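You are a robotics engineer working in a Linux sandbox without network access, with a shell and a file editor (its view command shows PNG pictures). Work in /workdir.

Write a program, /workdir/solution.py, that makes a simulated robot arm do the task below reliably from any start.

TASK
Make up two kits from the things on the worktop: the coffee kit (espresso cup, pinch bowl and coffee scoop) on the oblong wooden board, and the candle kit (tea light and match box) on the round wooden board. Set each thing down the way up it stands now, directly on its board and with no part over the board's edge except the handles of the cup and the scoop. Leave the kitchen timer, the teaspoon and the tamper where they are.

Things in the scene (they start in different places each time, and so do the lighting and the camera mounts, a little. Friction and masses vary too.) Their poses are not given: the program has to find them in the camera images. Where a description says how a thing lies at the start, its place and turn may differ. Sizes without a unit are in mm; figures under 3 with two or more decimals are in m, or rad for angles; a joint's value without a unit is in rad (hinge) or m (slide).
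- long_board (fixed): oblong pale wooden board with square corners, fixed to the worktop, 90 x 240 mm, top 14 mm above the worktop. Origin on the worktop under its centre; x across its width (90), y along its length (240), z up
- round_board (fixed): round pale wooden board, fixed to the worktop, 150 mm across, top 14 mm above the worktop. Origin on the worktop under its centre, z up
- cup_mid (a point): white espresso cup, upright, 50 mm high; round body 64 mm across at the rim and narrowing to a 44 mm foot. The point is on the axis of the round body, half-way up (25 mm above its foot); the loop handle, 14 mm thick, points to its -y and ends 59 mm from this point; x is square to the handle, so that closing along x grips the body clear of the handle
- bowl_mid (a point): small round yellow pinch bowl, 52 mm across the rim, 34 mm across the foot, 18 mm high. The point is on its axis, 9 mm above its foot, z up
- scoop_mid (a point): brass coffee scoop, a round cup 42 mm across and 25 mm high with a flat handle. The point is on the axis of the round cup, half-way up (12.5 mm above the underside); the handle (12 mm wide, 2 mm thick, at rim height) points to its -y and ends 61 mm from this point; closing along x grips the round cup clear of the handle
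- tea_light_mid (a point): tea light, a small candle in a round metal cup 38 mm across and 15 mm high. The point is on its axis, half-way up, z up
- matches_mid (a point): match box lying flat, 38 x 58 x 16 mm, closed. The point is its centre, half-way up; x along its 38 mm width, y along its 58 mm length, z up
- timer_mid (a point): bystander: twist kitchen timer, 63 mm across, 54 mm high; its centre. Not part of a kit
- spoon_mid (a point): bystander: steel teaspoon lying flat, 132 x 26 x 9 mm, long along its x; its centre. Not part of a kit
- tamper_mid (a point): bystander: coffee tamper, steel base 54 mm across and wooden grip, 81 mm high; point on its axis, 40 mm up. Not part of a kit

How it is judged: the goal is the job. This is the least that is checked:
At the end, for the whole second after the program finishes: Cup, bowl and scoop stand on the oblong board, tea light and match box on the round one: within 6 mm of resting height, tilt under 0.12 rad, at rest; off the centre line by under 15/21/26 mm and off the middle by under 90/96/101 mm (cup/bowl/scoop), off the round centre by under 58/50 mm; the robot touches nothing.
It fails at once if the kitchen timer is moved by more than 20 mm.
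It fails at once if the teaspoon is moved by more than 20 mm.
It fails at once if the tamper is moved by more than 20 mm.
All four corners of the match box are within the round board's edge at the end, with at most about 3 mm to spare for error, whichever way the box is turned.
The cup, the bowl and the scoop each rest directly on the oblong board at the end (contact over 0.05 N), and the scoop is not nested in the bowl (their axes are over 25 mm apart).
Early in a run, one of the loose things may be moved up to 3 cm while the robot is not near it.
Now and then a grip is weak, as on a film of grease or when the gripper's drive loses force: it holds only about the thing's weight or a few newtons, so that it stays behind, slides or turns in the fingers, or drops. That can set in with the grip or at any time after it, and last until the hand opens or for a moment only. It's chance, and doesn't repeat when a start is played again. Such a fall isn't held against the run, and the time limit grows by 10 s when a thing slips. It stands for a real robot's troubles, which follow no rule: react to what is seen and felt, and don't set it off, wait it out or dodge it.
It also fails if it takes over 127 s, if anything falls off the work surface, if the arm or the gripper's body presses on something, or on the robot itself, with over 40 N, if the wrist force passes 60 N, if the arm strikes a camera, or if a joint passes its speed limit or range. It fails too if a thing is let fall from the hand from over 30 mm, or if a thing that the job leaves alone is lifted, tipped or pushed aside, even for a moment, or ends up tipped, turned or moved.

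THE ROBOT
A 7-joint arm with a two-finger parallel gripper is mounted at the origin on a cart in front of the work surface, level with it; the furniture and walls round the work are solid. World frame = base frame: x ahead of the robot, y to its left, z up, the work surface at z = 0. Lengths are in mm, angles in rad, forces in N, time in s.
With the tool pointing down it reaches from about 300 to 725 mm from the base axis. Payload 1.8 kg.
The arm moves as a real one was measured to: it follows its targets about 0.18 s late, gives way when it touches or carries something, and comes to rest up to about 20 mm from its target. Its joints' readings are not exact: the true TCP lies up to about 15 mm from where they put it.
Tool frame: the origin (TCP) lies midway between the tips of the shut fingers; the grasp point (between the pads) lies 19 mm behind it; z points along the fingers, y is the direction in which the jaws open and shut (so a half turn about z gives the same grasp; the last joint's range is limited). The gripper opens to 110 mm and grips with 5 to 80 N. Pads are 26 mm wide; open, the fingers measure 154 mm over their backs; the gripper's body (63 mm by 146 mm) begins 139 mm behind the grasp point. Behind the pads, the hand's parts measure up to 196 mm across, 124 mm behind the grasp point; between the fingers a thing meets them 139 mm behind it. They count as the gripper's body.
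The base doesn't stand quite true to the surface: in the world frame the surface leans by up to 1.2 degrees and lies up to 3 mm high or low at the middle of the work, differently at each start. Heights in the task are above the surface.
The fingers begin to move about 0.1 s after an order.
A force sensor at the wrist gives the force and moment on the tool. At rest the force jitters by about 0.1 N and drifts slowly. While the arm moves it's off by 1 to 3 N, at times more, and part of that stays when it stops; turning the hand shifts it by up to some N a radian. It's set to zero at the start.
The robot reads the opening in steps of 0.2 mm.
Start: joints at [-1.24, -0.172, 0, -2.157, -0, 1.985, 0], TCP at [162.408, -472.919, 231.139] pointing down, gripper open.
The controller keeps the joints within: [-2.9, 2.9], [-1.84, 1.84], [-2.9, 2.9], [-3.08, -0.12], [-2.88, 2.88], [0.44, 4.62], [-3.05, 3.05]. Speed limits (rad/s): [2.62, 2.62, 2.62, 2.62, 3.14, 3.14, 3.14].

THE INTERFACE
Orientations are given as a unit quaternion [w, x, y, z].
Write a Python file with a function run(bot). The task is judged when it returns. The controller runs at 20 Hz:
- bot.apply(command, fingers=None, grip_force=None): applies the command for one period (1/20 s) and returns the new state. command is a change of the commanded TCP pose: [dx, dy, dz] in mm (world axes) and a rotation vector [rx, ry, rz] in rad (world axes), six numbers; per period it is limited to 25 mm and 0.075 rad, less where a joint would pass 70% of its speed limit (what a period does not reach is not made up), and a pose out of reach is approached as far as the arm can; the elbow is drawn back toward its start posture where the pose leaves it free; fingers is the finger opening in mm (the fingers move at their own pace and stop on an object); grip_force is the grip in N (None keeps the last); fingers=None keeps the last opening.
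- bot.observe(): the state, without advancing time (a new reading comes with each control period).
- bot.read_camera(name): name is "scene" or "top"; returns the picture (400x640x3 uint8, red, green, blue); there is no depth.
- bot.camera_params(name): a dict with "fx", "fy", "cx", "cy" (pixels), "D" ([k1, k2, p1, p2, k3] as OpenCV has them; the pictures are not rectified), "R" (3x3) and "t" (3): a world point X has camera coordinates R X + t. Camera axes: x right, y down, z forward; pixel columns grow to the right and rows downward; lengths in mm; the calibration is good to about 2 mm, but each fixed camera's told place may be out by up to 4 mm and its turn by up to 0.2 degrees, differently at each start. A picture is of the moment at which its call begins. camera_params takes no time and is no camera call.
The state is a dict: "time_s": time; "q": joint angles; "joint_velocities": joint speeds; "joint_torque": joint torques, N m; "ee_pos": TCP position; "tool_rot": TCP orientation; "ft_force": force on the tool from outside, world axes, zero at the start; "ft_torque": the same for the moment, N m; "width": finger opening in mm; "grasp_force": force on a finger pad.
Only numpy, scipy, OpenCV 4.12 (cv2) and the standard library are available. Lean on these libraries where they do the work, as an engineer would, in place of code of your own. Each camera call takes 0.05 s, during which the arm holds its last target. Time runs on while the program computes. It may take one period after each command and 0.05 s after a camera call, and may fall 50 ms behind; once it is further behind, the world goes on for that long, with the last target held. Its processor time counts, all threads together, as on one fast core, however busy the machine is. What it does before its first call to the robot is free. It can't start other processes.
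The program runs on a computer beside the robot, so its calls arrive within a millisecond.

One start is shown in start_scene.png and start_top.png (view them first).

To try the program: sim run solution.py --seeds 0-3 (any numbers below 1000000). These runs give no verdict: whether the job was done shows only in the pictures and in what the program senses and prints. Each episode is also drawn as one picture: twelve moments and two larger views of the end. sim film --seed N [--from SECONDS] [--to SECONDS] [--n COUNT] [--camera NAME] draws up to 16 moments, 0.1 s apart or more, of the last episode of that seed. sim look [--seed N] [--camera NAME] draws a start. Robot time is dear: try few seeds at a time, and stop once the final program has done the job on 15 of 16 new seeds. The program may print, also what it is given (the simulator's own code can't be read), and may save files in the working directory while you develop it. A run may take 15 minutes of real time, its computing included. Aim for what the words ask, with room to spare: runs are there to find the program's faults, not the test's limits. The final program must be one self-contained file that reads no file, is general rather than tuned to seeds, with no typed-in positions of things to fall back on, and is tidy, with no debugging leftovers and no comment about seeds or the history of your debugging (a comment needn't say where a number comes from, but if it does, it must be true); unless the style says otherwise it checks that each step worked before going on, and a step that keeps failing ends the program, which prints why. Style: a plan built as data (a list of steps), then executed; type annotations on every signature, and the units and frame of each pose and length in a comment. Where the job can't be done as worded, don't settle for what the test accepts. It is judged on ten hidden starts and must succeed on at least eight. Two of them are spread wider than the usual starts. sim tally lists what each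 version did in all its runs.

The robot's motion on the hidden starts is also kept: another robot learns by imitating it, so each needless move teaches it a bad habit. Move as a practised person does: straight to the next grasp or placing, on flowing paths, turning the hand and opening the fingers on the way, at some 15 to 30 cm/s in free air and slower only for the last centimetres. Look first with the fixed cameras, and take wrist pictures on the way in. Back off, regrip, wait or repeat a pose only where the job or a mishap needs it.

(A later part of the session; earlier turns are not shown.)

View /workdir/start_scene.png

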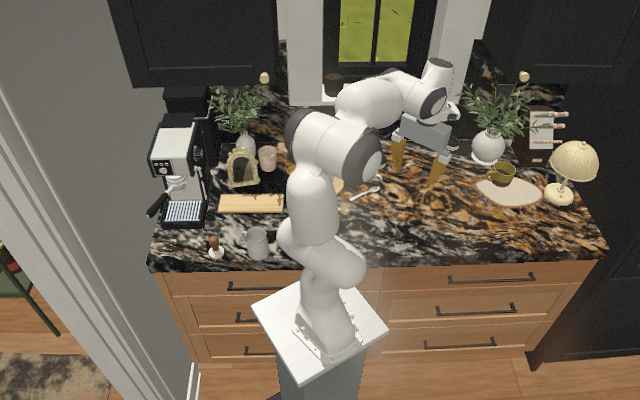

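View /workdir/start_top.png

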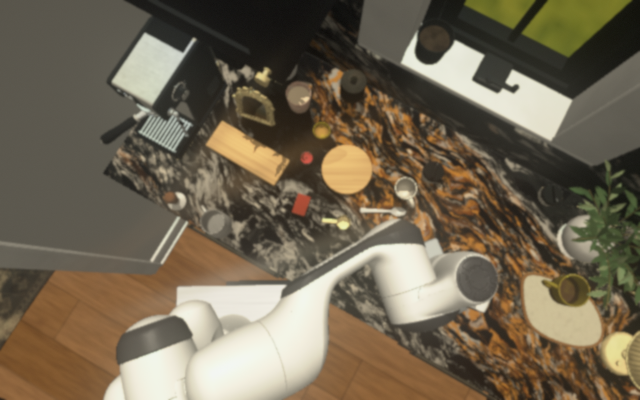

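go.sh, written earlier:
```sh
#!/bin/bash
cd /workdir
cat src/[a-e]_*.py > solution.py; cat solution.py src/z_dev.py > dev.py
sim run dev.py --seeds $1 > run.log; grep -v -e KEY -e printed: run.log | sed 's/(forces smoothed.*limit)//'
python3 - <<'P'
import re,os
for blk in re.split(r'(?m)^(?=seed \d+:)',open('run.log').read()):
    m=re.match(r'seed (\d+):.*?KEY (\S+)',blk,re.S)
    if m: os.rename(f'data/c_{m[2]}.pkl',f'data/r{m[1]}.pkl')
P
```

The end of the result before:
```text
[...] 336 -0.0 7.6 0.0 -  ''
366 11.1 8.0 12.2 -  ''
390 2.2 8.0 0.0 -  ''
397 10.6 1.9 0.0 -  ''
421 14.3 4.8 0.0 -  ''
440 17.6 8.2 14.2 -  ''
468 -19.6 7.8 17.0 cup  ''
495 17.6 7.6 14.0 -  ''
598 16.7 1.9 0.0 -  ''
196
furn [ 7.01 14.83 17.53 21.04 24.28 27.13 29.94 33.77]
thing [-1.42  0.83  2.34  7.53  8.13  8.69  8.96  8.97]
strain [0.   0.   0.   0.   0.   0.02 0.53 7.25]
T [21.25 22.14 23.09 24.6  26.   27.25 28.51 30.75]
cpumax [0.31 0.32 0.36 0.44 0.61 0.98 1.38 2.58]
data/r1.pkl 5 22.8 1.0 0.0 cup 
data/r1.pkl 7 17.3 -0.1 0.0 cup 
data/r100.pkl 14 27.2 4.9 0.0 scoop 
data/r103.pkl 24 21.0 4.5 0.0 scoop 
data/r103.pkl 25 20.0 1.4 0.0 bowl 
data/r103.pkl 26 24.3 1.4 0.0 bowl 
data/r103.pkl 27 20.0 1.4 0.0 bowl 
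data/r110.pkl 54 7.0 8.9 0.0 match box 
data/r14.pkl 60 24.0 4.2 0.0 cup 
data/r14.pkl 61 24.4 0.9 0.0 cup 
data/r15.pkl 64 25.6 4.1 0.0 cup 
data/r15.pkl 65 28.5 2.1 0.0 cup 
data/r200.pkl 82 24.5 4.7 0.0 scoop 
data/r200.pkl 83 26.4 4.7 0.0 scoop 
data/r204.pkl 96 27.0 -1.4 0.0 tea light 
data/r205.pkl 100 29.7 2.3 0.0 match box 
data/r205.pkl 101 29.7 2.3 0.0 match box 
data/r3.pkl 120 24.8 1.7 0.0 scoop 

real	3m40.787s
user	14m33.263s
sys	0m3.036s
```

```bash
cd /workdir && sed '/^O=Pool/,$d' mr.py > mr2.py && cat >> mr2.py <<'E'
for s in (5,7,14,25,61,65,82,96,100,120):
    j=J(B(D0));j.scene.spots=scene(s);j.arm=A(j);j.execute()
    r=min(j.arm.rec,key=lambda r:r[1]);g=r[7][:,len(FURNITURE):].min(1);print(s,r[3],'start gap %.1f min %.1f at %d/%d'%(g[0],g.min(),g.argmin(),len(g)))
E
python3 mr2.py; awk 'length>100' solution.py; ./go.sh 300,304; python3 clr.py 300 304
```

```text
5 cup start gap 1.5 min 1.0 at 7/32
7 cup start gap -0.1 min -0.1 at 0/45
14 scoop start gap 4.9 min 4.9 at 0/39
25 bowl start gap 1.4 min 1.4 at 0/33
61 cup start gap 0.9 min 0.9 at 0/34
65 cup start gap 2.5 min 2.1 at 8/40
82 scoop start gap 4.7 min 4.7 at 0/41
96 tea light start gap -0.0 min -1.4 at 7/61
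100 match box start gap 2.3 min 2.3 at 0/30
120 scoop start gap 1.7 min 1.7 at 0/64
seed 300: ran (36.18 s, 2.98 s of it while the program computed)
  peaks : {'wrist_N': 10.41, 'joint_speed': 0.46}
    Both kits are made up.
    err ['cup 2.1', 'match box 1.9', 'scoop 2.6', 'tea light 2.5', 'bowl 0.5']
    margin {'tea light': 20.6, 'match box': 16.0, 'cup': 13.1, 'bowl': 18.1, 'scoop': 21.0}
    furn 24 (#0) q5 0.26 q6 2.74 q7 2.22 tilt 0.15 track 6.6 looks 1
seed 304: ran (35.87 s, 2.62 s of it while the program computed)
  peaks : {'wrist_N': 9.59, 'joint_speed': 0.48}
    Both kits are made up.
    err ['tea light 3.2', 'cup 3.0', 'match box 2.2', 'bowl 2.2', 'scoop 4.3']
    margin {'tea light': 15.7, 'match box': 16.9, 'cup': 10.3, 'bowl': 15.3, 'scoop': 22.0}
    furn 23 (#0) q5 0.30 q6 2.67 q7 1.98 tilt 0.15 track 6.2 looks 1
seed 300 drawn, picture: /workdir/pics/film_102_300.png
seed 304 drawn, picture: /workdir/pics/film_102_304.png
2 run
300 ['reach match box/cup 7(plan 9) t7.5', 'look_ tea light/scoop 10(plan 10) t32.5']
304 ['reach cup/tea light 7(plan 8) t7.6', 'reach match box/cup 7(plan 9) t13.7', 'carry match box/tea light 9(plan 11) t18.6', 'carry bowl/cup 9(plan 12) t25.1']
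```

```bash
cd /workdir && cat src/[a-e]_*.py > solution.py; md5sum solution.py; sim run solution.py --seeds 400-407 | sed 's/(forces smoothed.*limit)//' | grep -v printed: | tee f1.log
cat > ends.py <<'E'
import sys,re,cv2,numpy as np
T=[]
for s,f in re.findall(r'seed (\d+) drawn, picture: (\S+)',open(sys.argv[1]).read()):
    im=cv2.imread(f);t=np.hstack([im[790:1010,120:480],im[790:1010,770:1010]]);t=cv2.resize(t,None,fx=1.6,fy=1.6,interpolation=cv2.INTER_CUBIC)
    cv2.putText(t,s,(3,20),0,.7,(0,255,0),2);T.append(t)
T+=[t*0]*(len(T)%2)
cv2.imwrite('m.png',np.vstack([np.hstack(T[k:k+2]) for k in range(0,len(T),2)]))
E
python3 ends.py f1.log
```

View /workdir/m.png

```text
d099bc885ae2d55431e4bc1a29cfe71c  solution.py
seed 400: ran (37.35 s, 2.4 s of it while the program computed)
  peaks : {'wrist_N': 11.46, 'joint_speed': 0.36}
    Both kits are made up.
seed 401: ran (33.7 s, 1.5 s of it while the program computed)
  peaks : {'wrist_N': 10.04, 'joint_speed': 0.38}
    Both kits are made up.
seed 402: ran (35.72 s, 2.17 s of it while the program computed)
  peaks : {'wrist_N': 11.49, 'joint_speed': 0.51}
    Both kits are made up.
seed 403: ran (34.73 s, 1.43 s of it while the program computed)
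  peaks : {'wrist_N': 10.73, 'joint_speed': 0.44}
    Both kits are made up.
seed 404: ran (37.83 s, 2.02 s of it while the program computed)
  peaks : {'wrist_N': 7.98, 'joint_speed': 0.47}
    Could not grip the tea light: the fingers stopped 1 mm apart.
    Could not carry the match box: the grip is weak.
    Both kits are made up.
seed 405: ran (37.31 s, 1.76 s of it while the program computed)
  peaks : {'wrist_N': 8.51, 'joint_speed': 0.46}
    Both kits are made up.
seed 406: ran (34.27 s, 1.52 s of it while the program computed)
  peaks : {'wrist_N': 9.98, 'joint_speed': 0.44}
    Both kits are made up.
seed 407: ran (33.93 s, 1.38 s of it while the program computed)
  peaks : {'wrist_N': 12.33, 'joint_speed': 0.4}
    Both kits are made up.
seed 400 drawn, picture: /workdir/pics/film_110_400.png
seed 401 drawn, picture: /workdir/pics/film_110_401.png
seed 402 drawn, picture: /workdir/pics/film_110_402.png
seed 403 drawn, picture: /workdir/pics/film_110_403.png
seed 404 drawn, picture: /workdir/pics/film_110_404.png
seed 405 drawn, picture: /workdir/pics/film_110_405.png
seed 406 drawn, picture: /workdir/pics/film_110_406.png
seed 407 drawn, picture: /workdir/pics/film_110_407.png
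8 run
```

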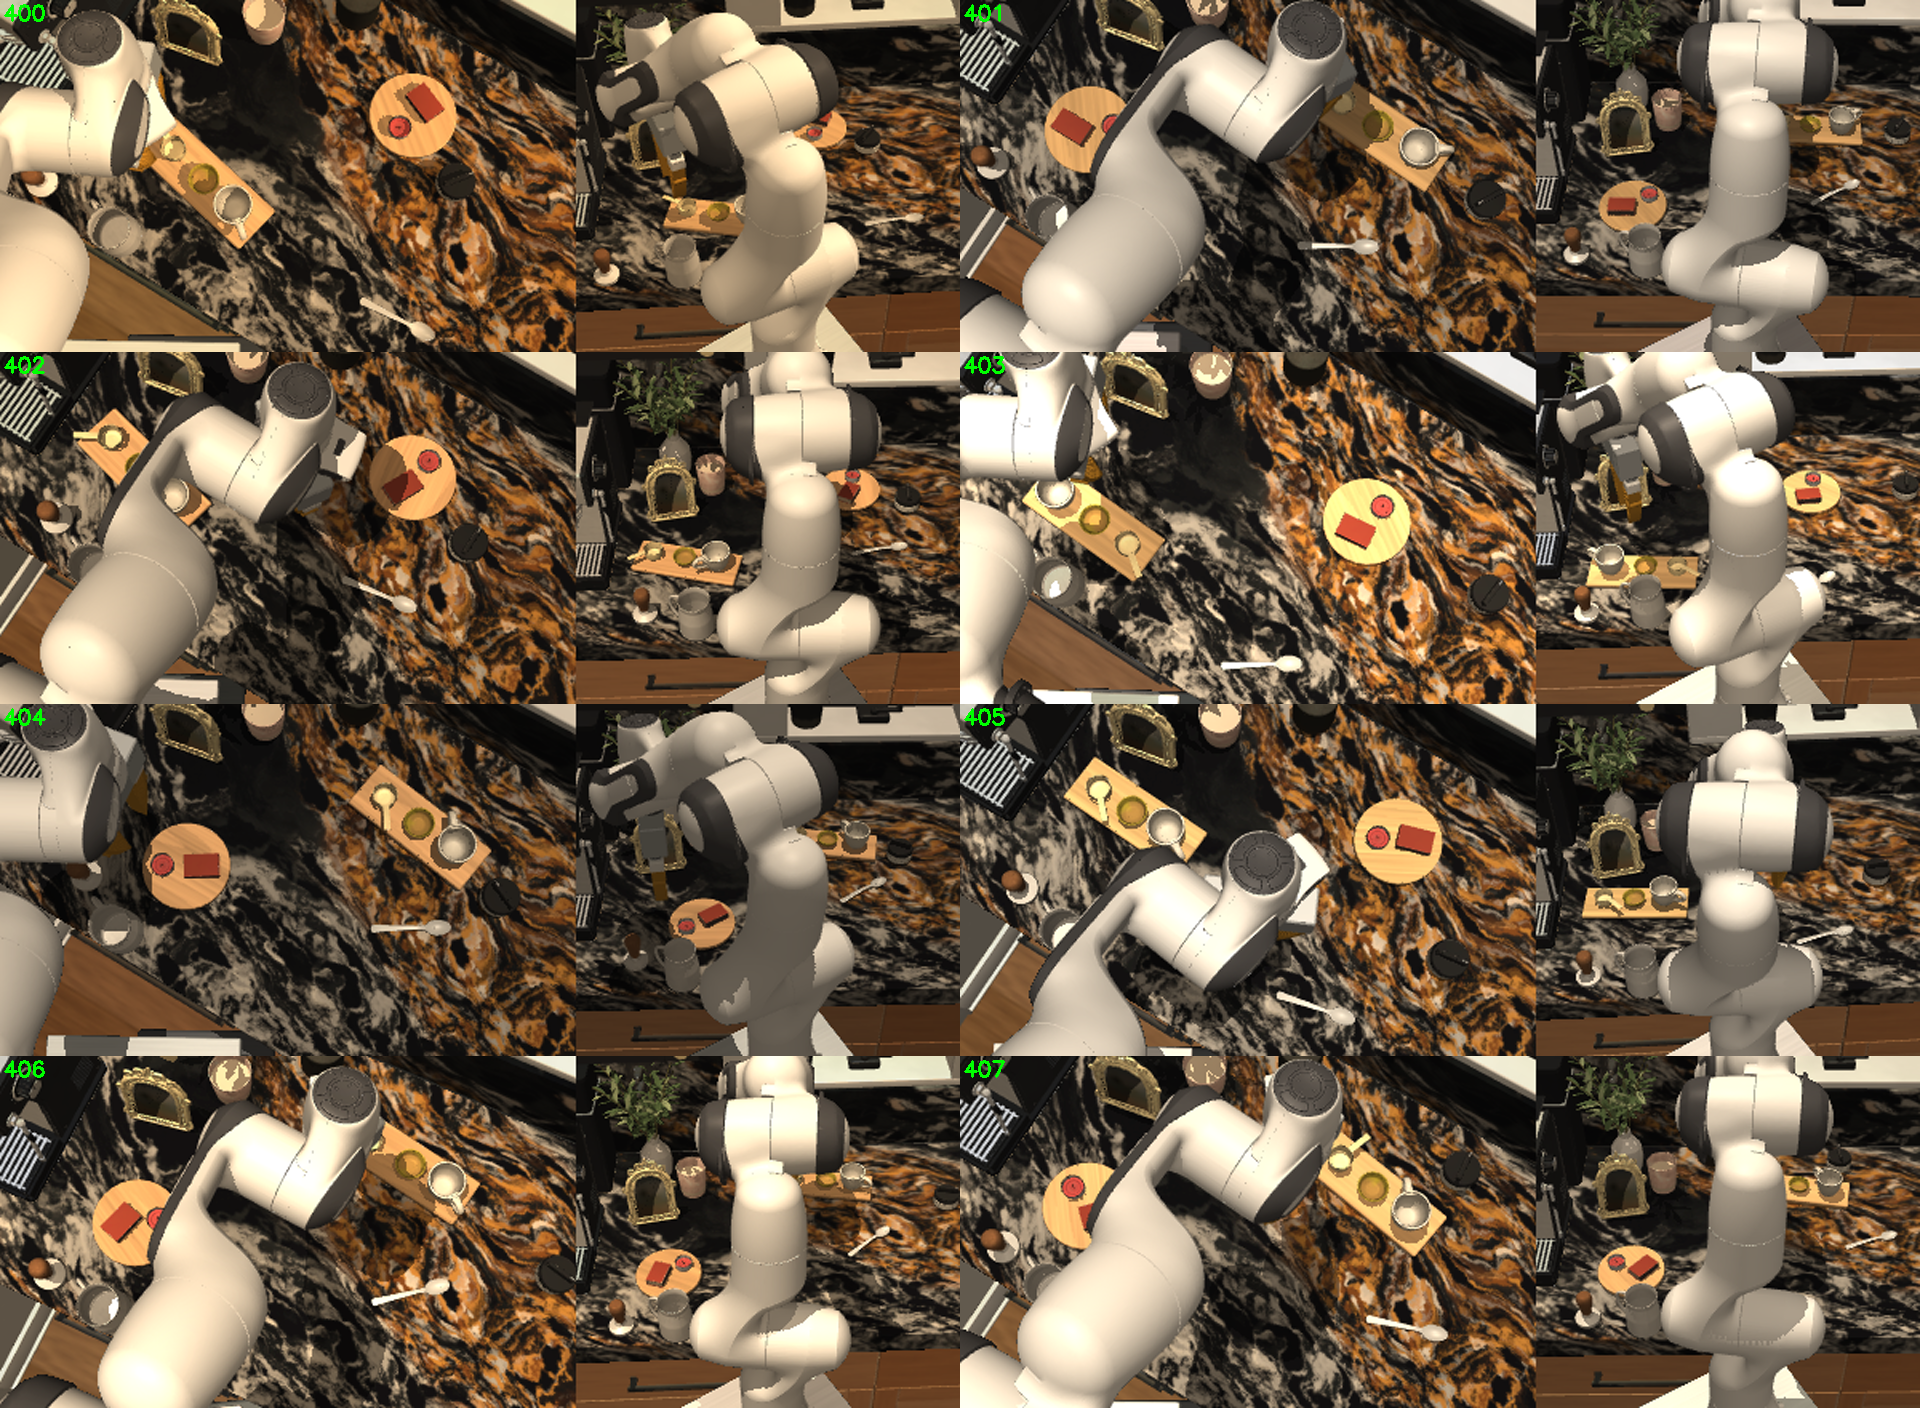

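```bash
cd /workdir && sim run solution.py --seeds 408-415 | sed 's/(forces smoothed.*limit)//' | grep -v printed: | tee f2.log; python3 ends.py f2.log; sim film --seed 404 --from 0.8 --to 8.3 --n 16 --camera top; sim film --seed 406 --from 12 --to 34 --n 12 --camera top
```

View /workdir/m.png

```text
seed 408: ran (32.21 s, 1.61 s of it while the program computed)
  peaks : {'wrist_N': 12.34, 'joint_speed': 0.51}
    Both kits are made up.
seed 409: ran (32.23 s, 1.73 s of it while the program computed)
  peaks : {'wrist_N': 11.99, 'joint_speed': 0.41}
    Both kits are made up.
seed 410: ran (33.42 s, 1.32 s of it while the program computed)
  peaks : {'wrist_N': 12.84, 'joint_speed': 0.48}
    Both kits are made up.
seed 411: ran (35.58 s, 2.02 s of it while the program computed)
  peaks : {'wrist_N': 9.73, 'joint_speed': 0.41}
    Could not reach for the cup: the fingers met something.
    Could not carry the bowl: the grip is weak.
    Both kits are made up.
seed 412: ran (34.58 s, 1.28 s of it while the program computed)
  peaks : {'wrist_N': 11.73, 'joint_speed': 0.41}
    Both kits are made up.
seed 413: ran (33.46 s, 1.86 s of it while the program computed)
  peaks : {'wrist_N': 10.18, 'joint_speed': 0.52}
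    Both kits are made up.
seed 414: ran (34.41 s, 2.01 s of it while the program computed)
  peaks : {'wrist_N': 11.69, 'joint_speed': 0.39}
    Both kits are made up.
seed 415: ran (37.68 s, 1.97 s of it while the program computed)
  peaks : {'wrist_N': 9.04, 'joint_speed': 0.39}
    Could not reach for the match box: it has moved.
    Both kits are made up.
seed 408 drawn, picture: /workdir/pics/film_118_408.png
seed 409 drawn, picture: /workdir/pics/film_118_409.png
seed 410 drawn, picture: /workdir/pics/film_118_410.png
seed 411 drawn, picture: /workdir/pics/film_118_411.png
seed 412 drawn, picture: /workdir/pics/film_118_412.png
seed 413 drawn, picture: /workdir/pics/film_118_413.png
seed 414 drawn, picture: /workdir/pics/film_118_414.png
seed 415 drawn, picture: /workdir/pics/film_118_415.png
8 run
picture: /workdir/pics/part_3_404.png
picture: /workdir/pics/part_4_406.png
```

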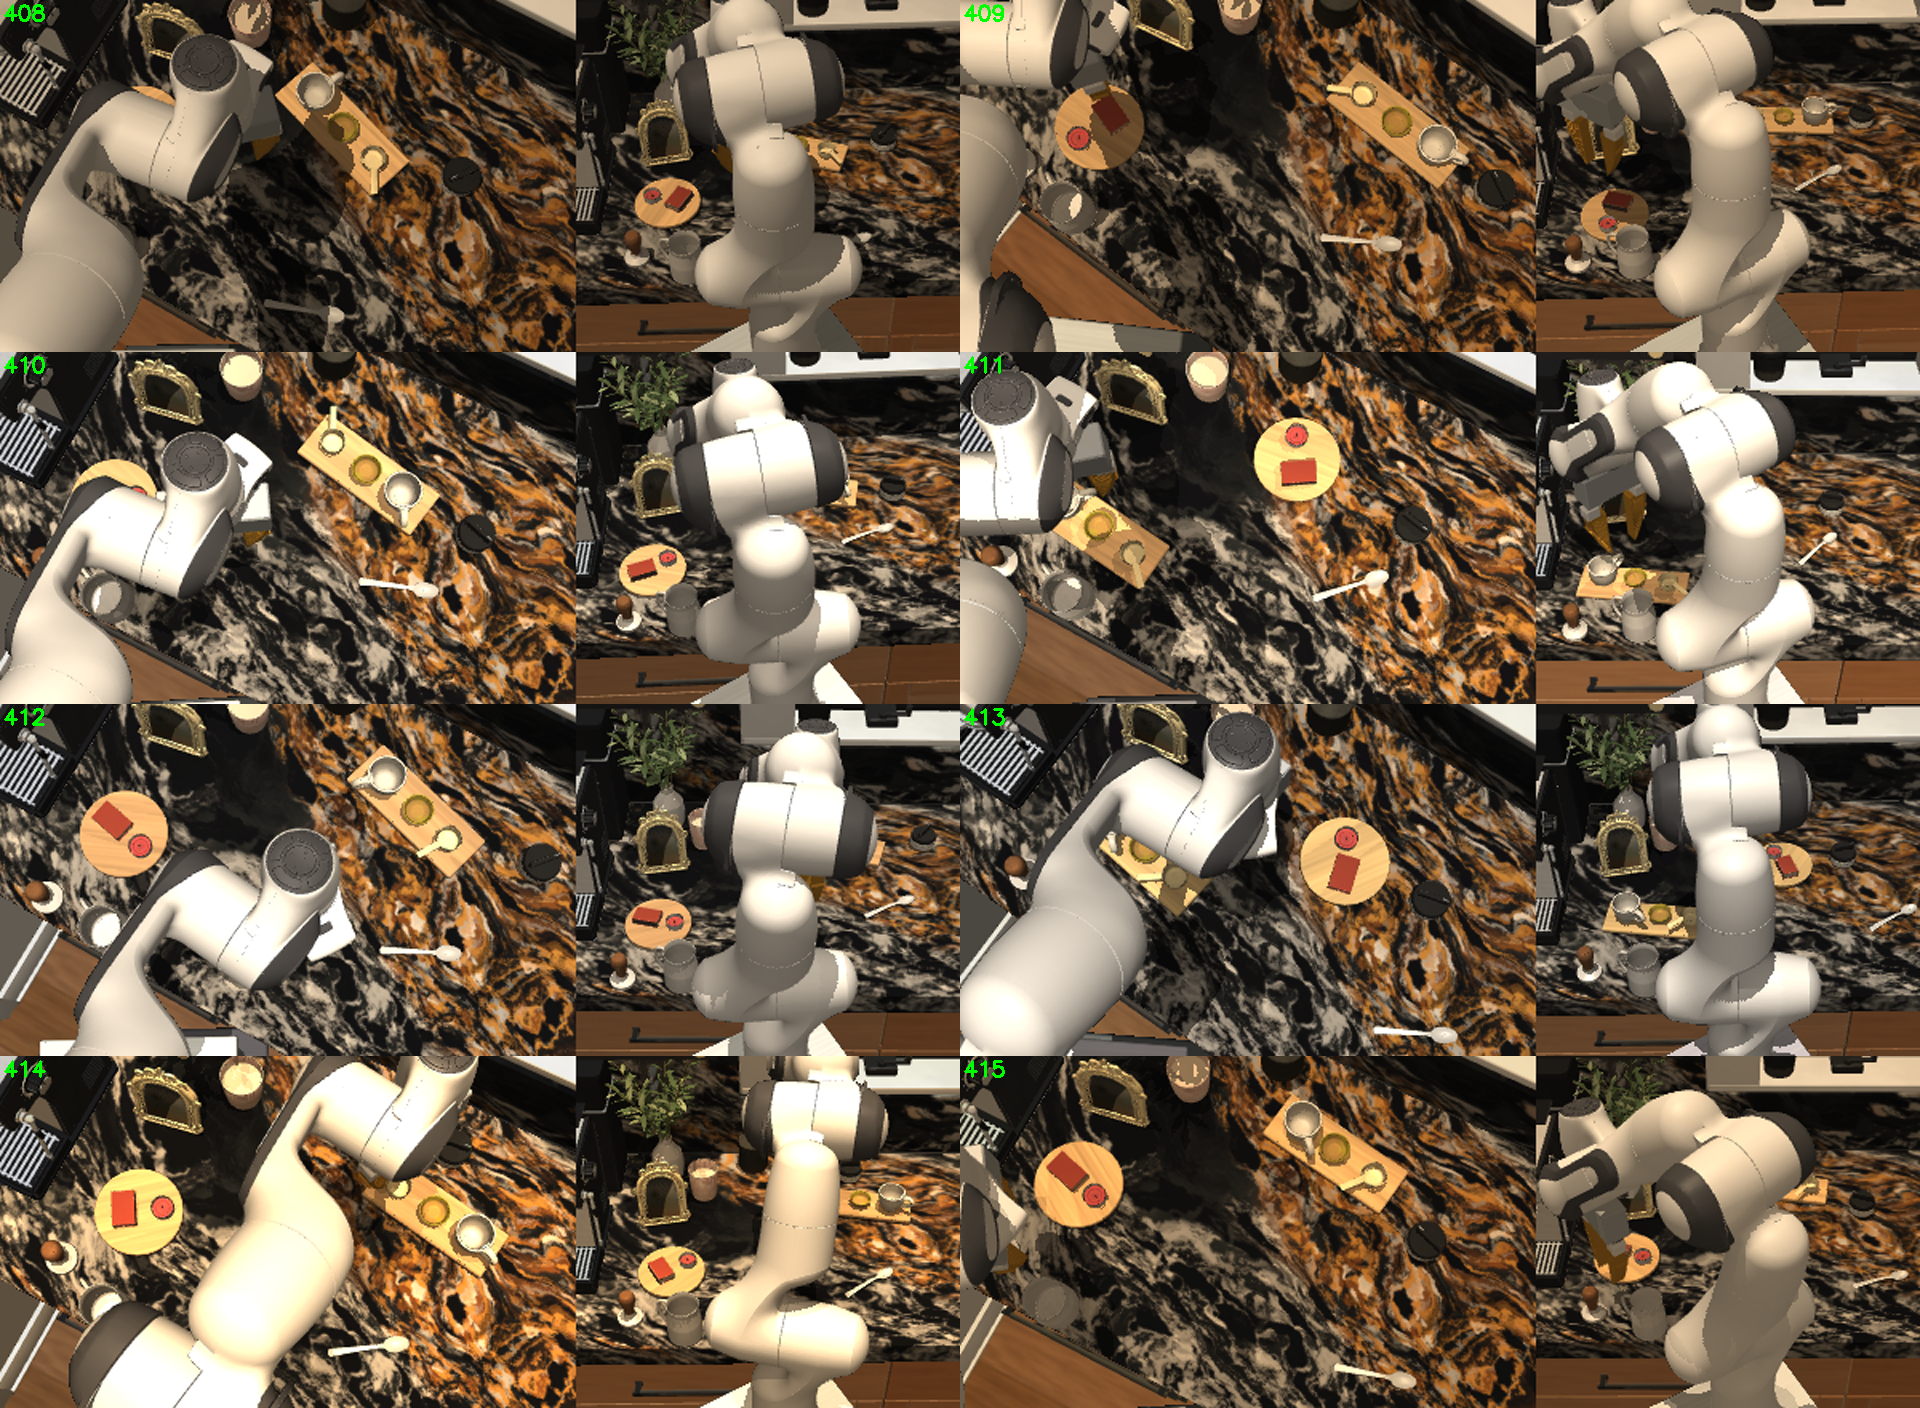

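View /workdir/pics/part_3_404.png

View /workdir/pics/part_4_406.png

```bash
cd /workdir && md5sum solution.py; awk 'length>100' solution.py; grep -n -i -E 'seed|debug|pickle' solution.py; sim tally
```

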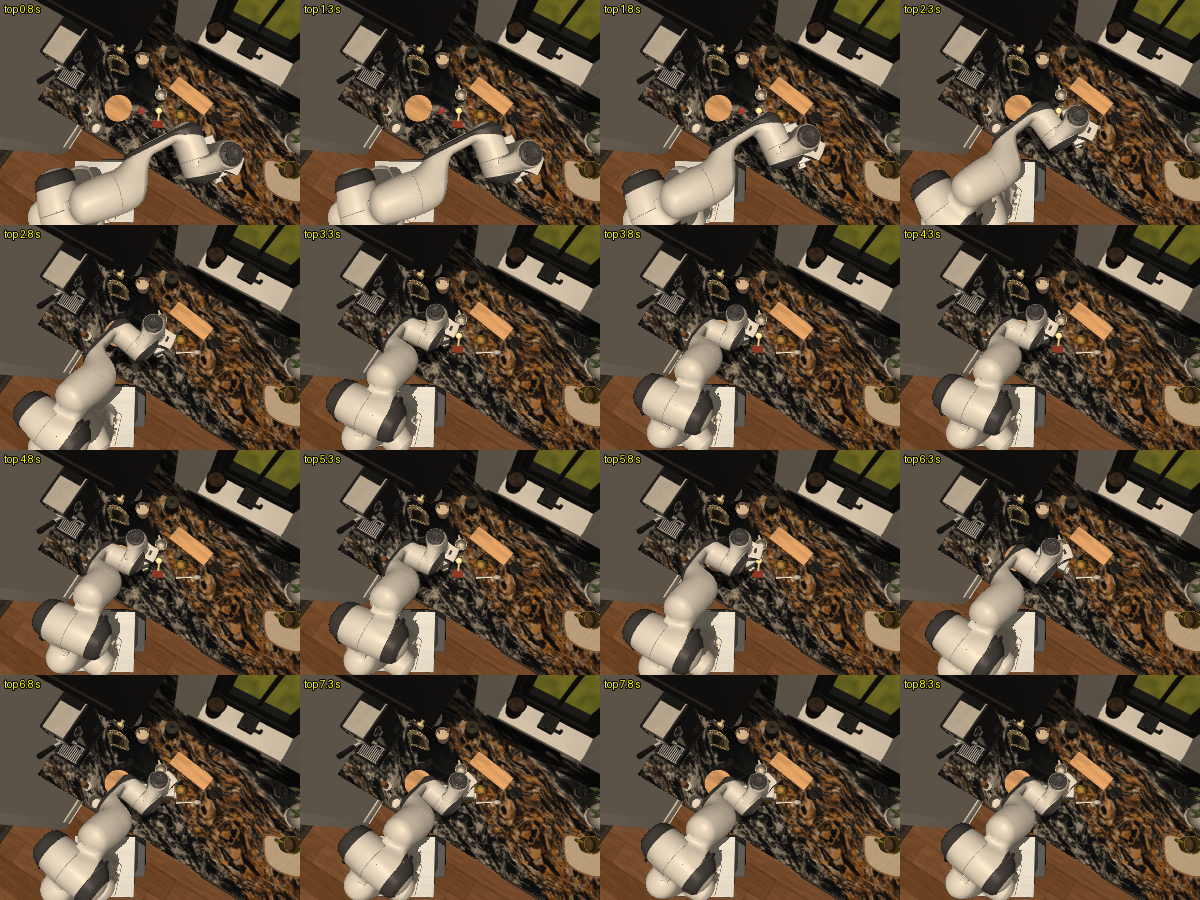

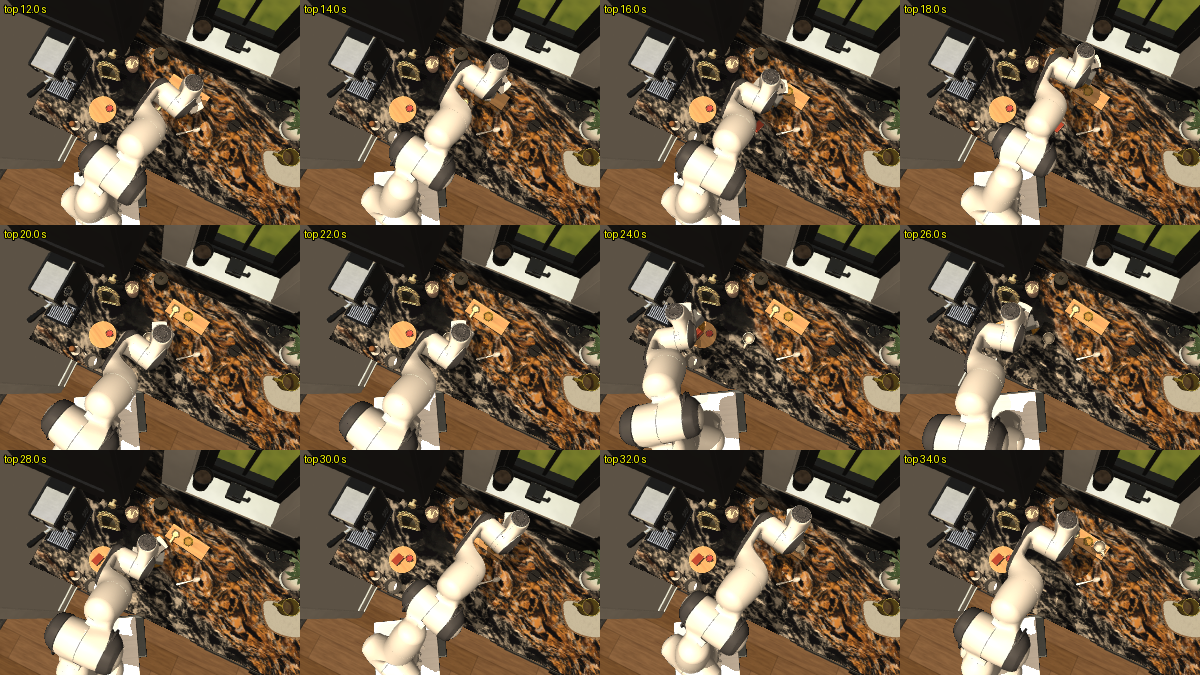

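```text
d099bc885ae2d55431e4bc1a29cfe71c  solution.py
versions 1-6: 49 runs
version 7, dev.py: 4 runs, on seeds 0-3; peak wrist force 11 N, highest fall 1 mm, largest shift of a thing to be left alone 0 mm
version 8, dev.py: 8 runs, on seeds 5,10,14-15,17,20-21,35; peak wrist force 12 N, highest fall 0 mm, largest shift of a thing to be left alone 0 mm
version 9, dev.py: 8 runs, on seeds 10,14,26,39,100-103; peak wrist force 11 N, highest fall 0 mm, largest shift of a thing to be left alone 0 mm
version 10, dev.py: 8 runs, on seeds 104-111; peak wrist force 13 N, highest fall 0 mm, largest shift of a thing to be left alone 0 mm
version 11, dev.py: 8 runs, on seeds 200-207; peak wrist force 13 N, highest fall 0 mm, largest shift of a thing to be left alone 0 mm
version 12, dev.py: 3 runs, on seeds 103,106,110; peak wrist force 10 N, highest fall 0 mm, largest shift of a thing to be left alone 0 mm
version 13, dev.py: 1 runs, on seeds 106; peak wrist force 12 N, highest fall 1 mm, largest shift of a thing to be left alone 0 mm
version 14, dev.py: 1 runs, on seeds 202; peak wrist force 12 N, highest fall 0 mm, largest shift of a thing to be left alone 0 mm
version 15, solution.py: 8 runs, on seeds 300-307; peak wrist force 10 N, highest fall 0 mm, largest shift of a thing to be left alone 0 mm
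version 16, dev.py: 2 runs, on seeds 300,304; peak wrist force 10 N, highest fall 0 mm, largest shift of a thing to be left alone 0 mm
version 17, dev.py: 2 runs, on seeds 300,304; peak wrist force 10 N, highest fall 0 mm, largest shift of a thing to be left alone 0 mm
version 18, solution.py as it stands: 16 runs, on seeds 400-415; peak wrist force 13 N, highest fall 3 mm, largest shift of a thing to be left alone 0 mm
```

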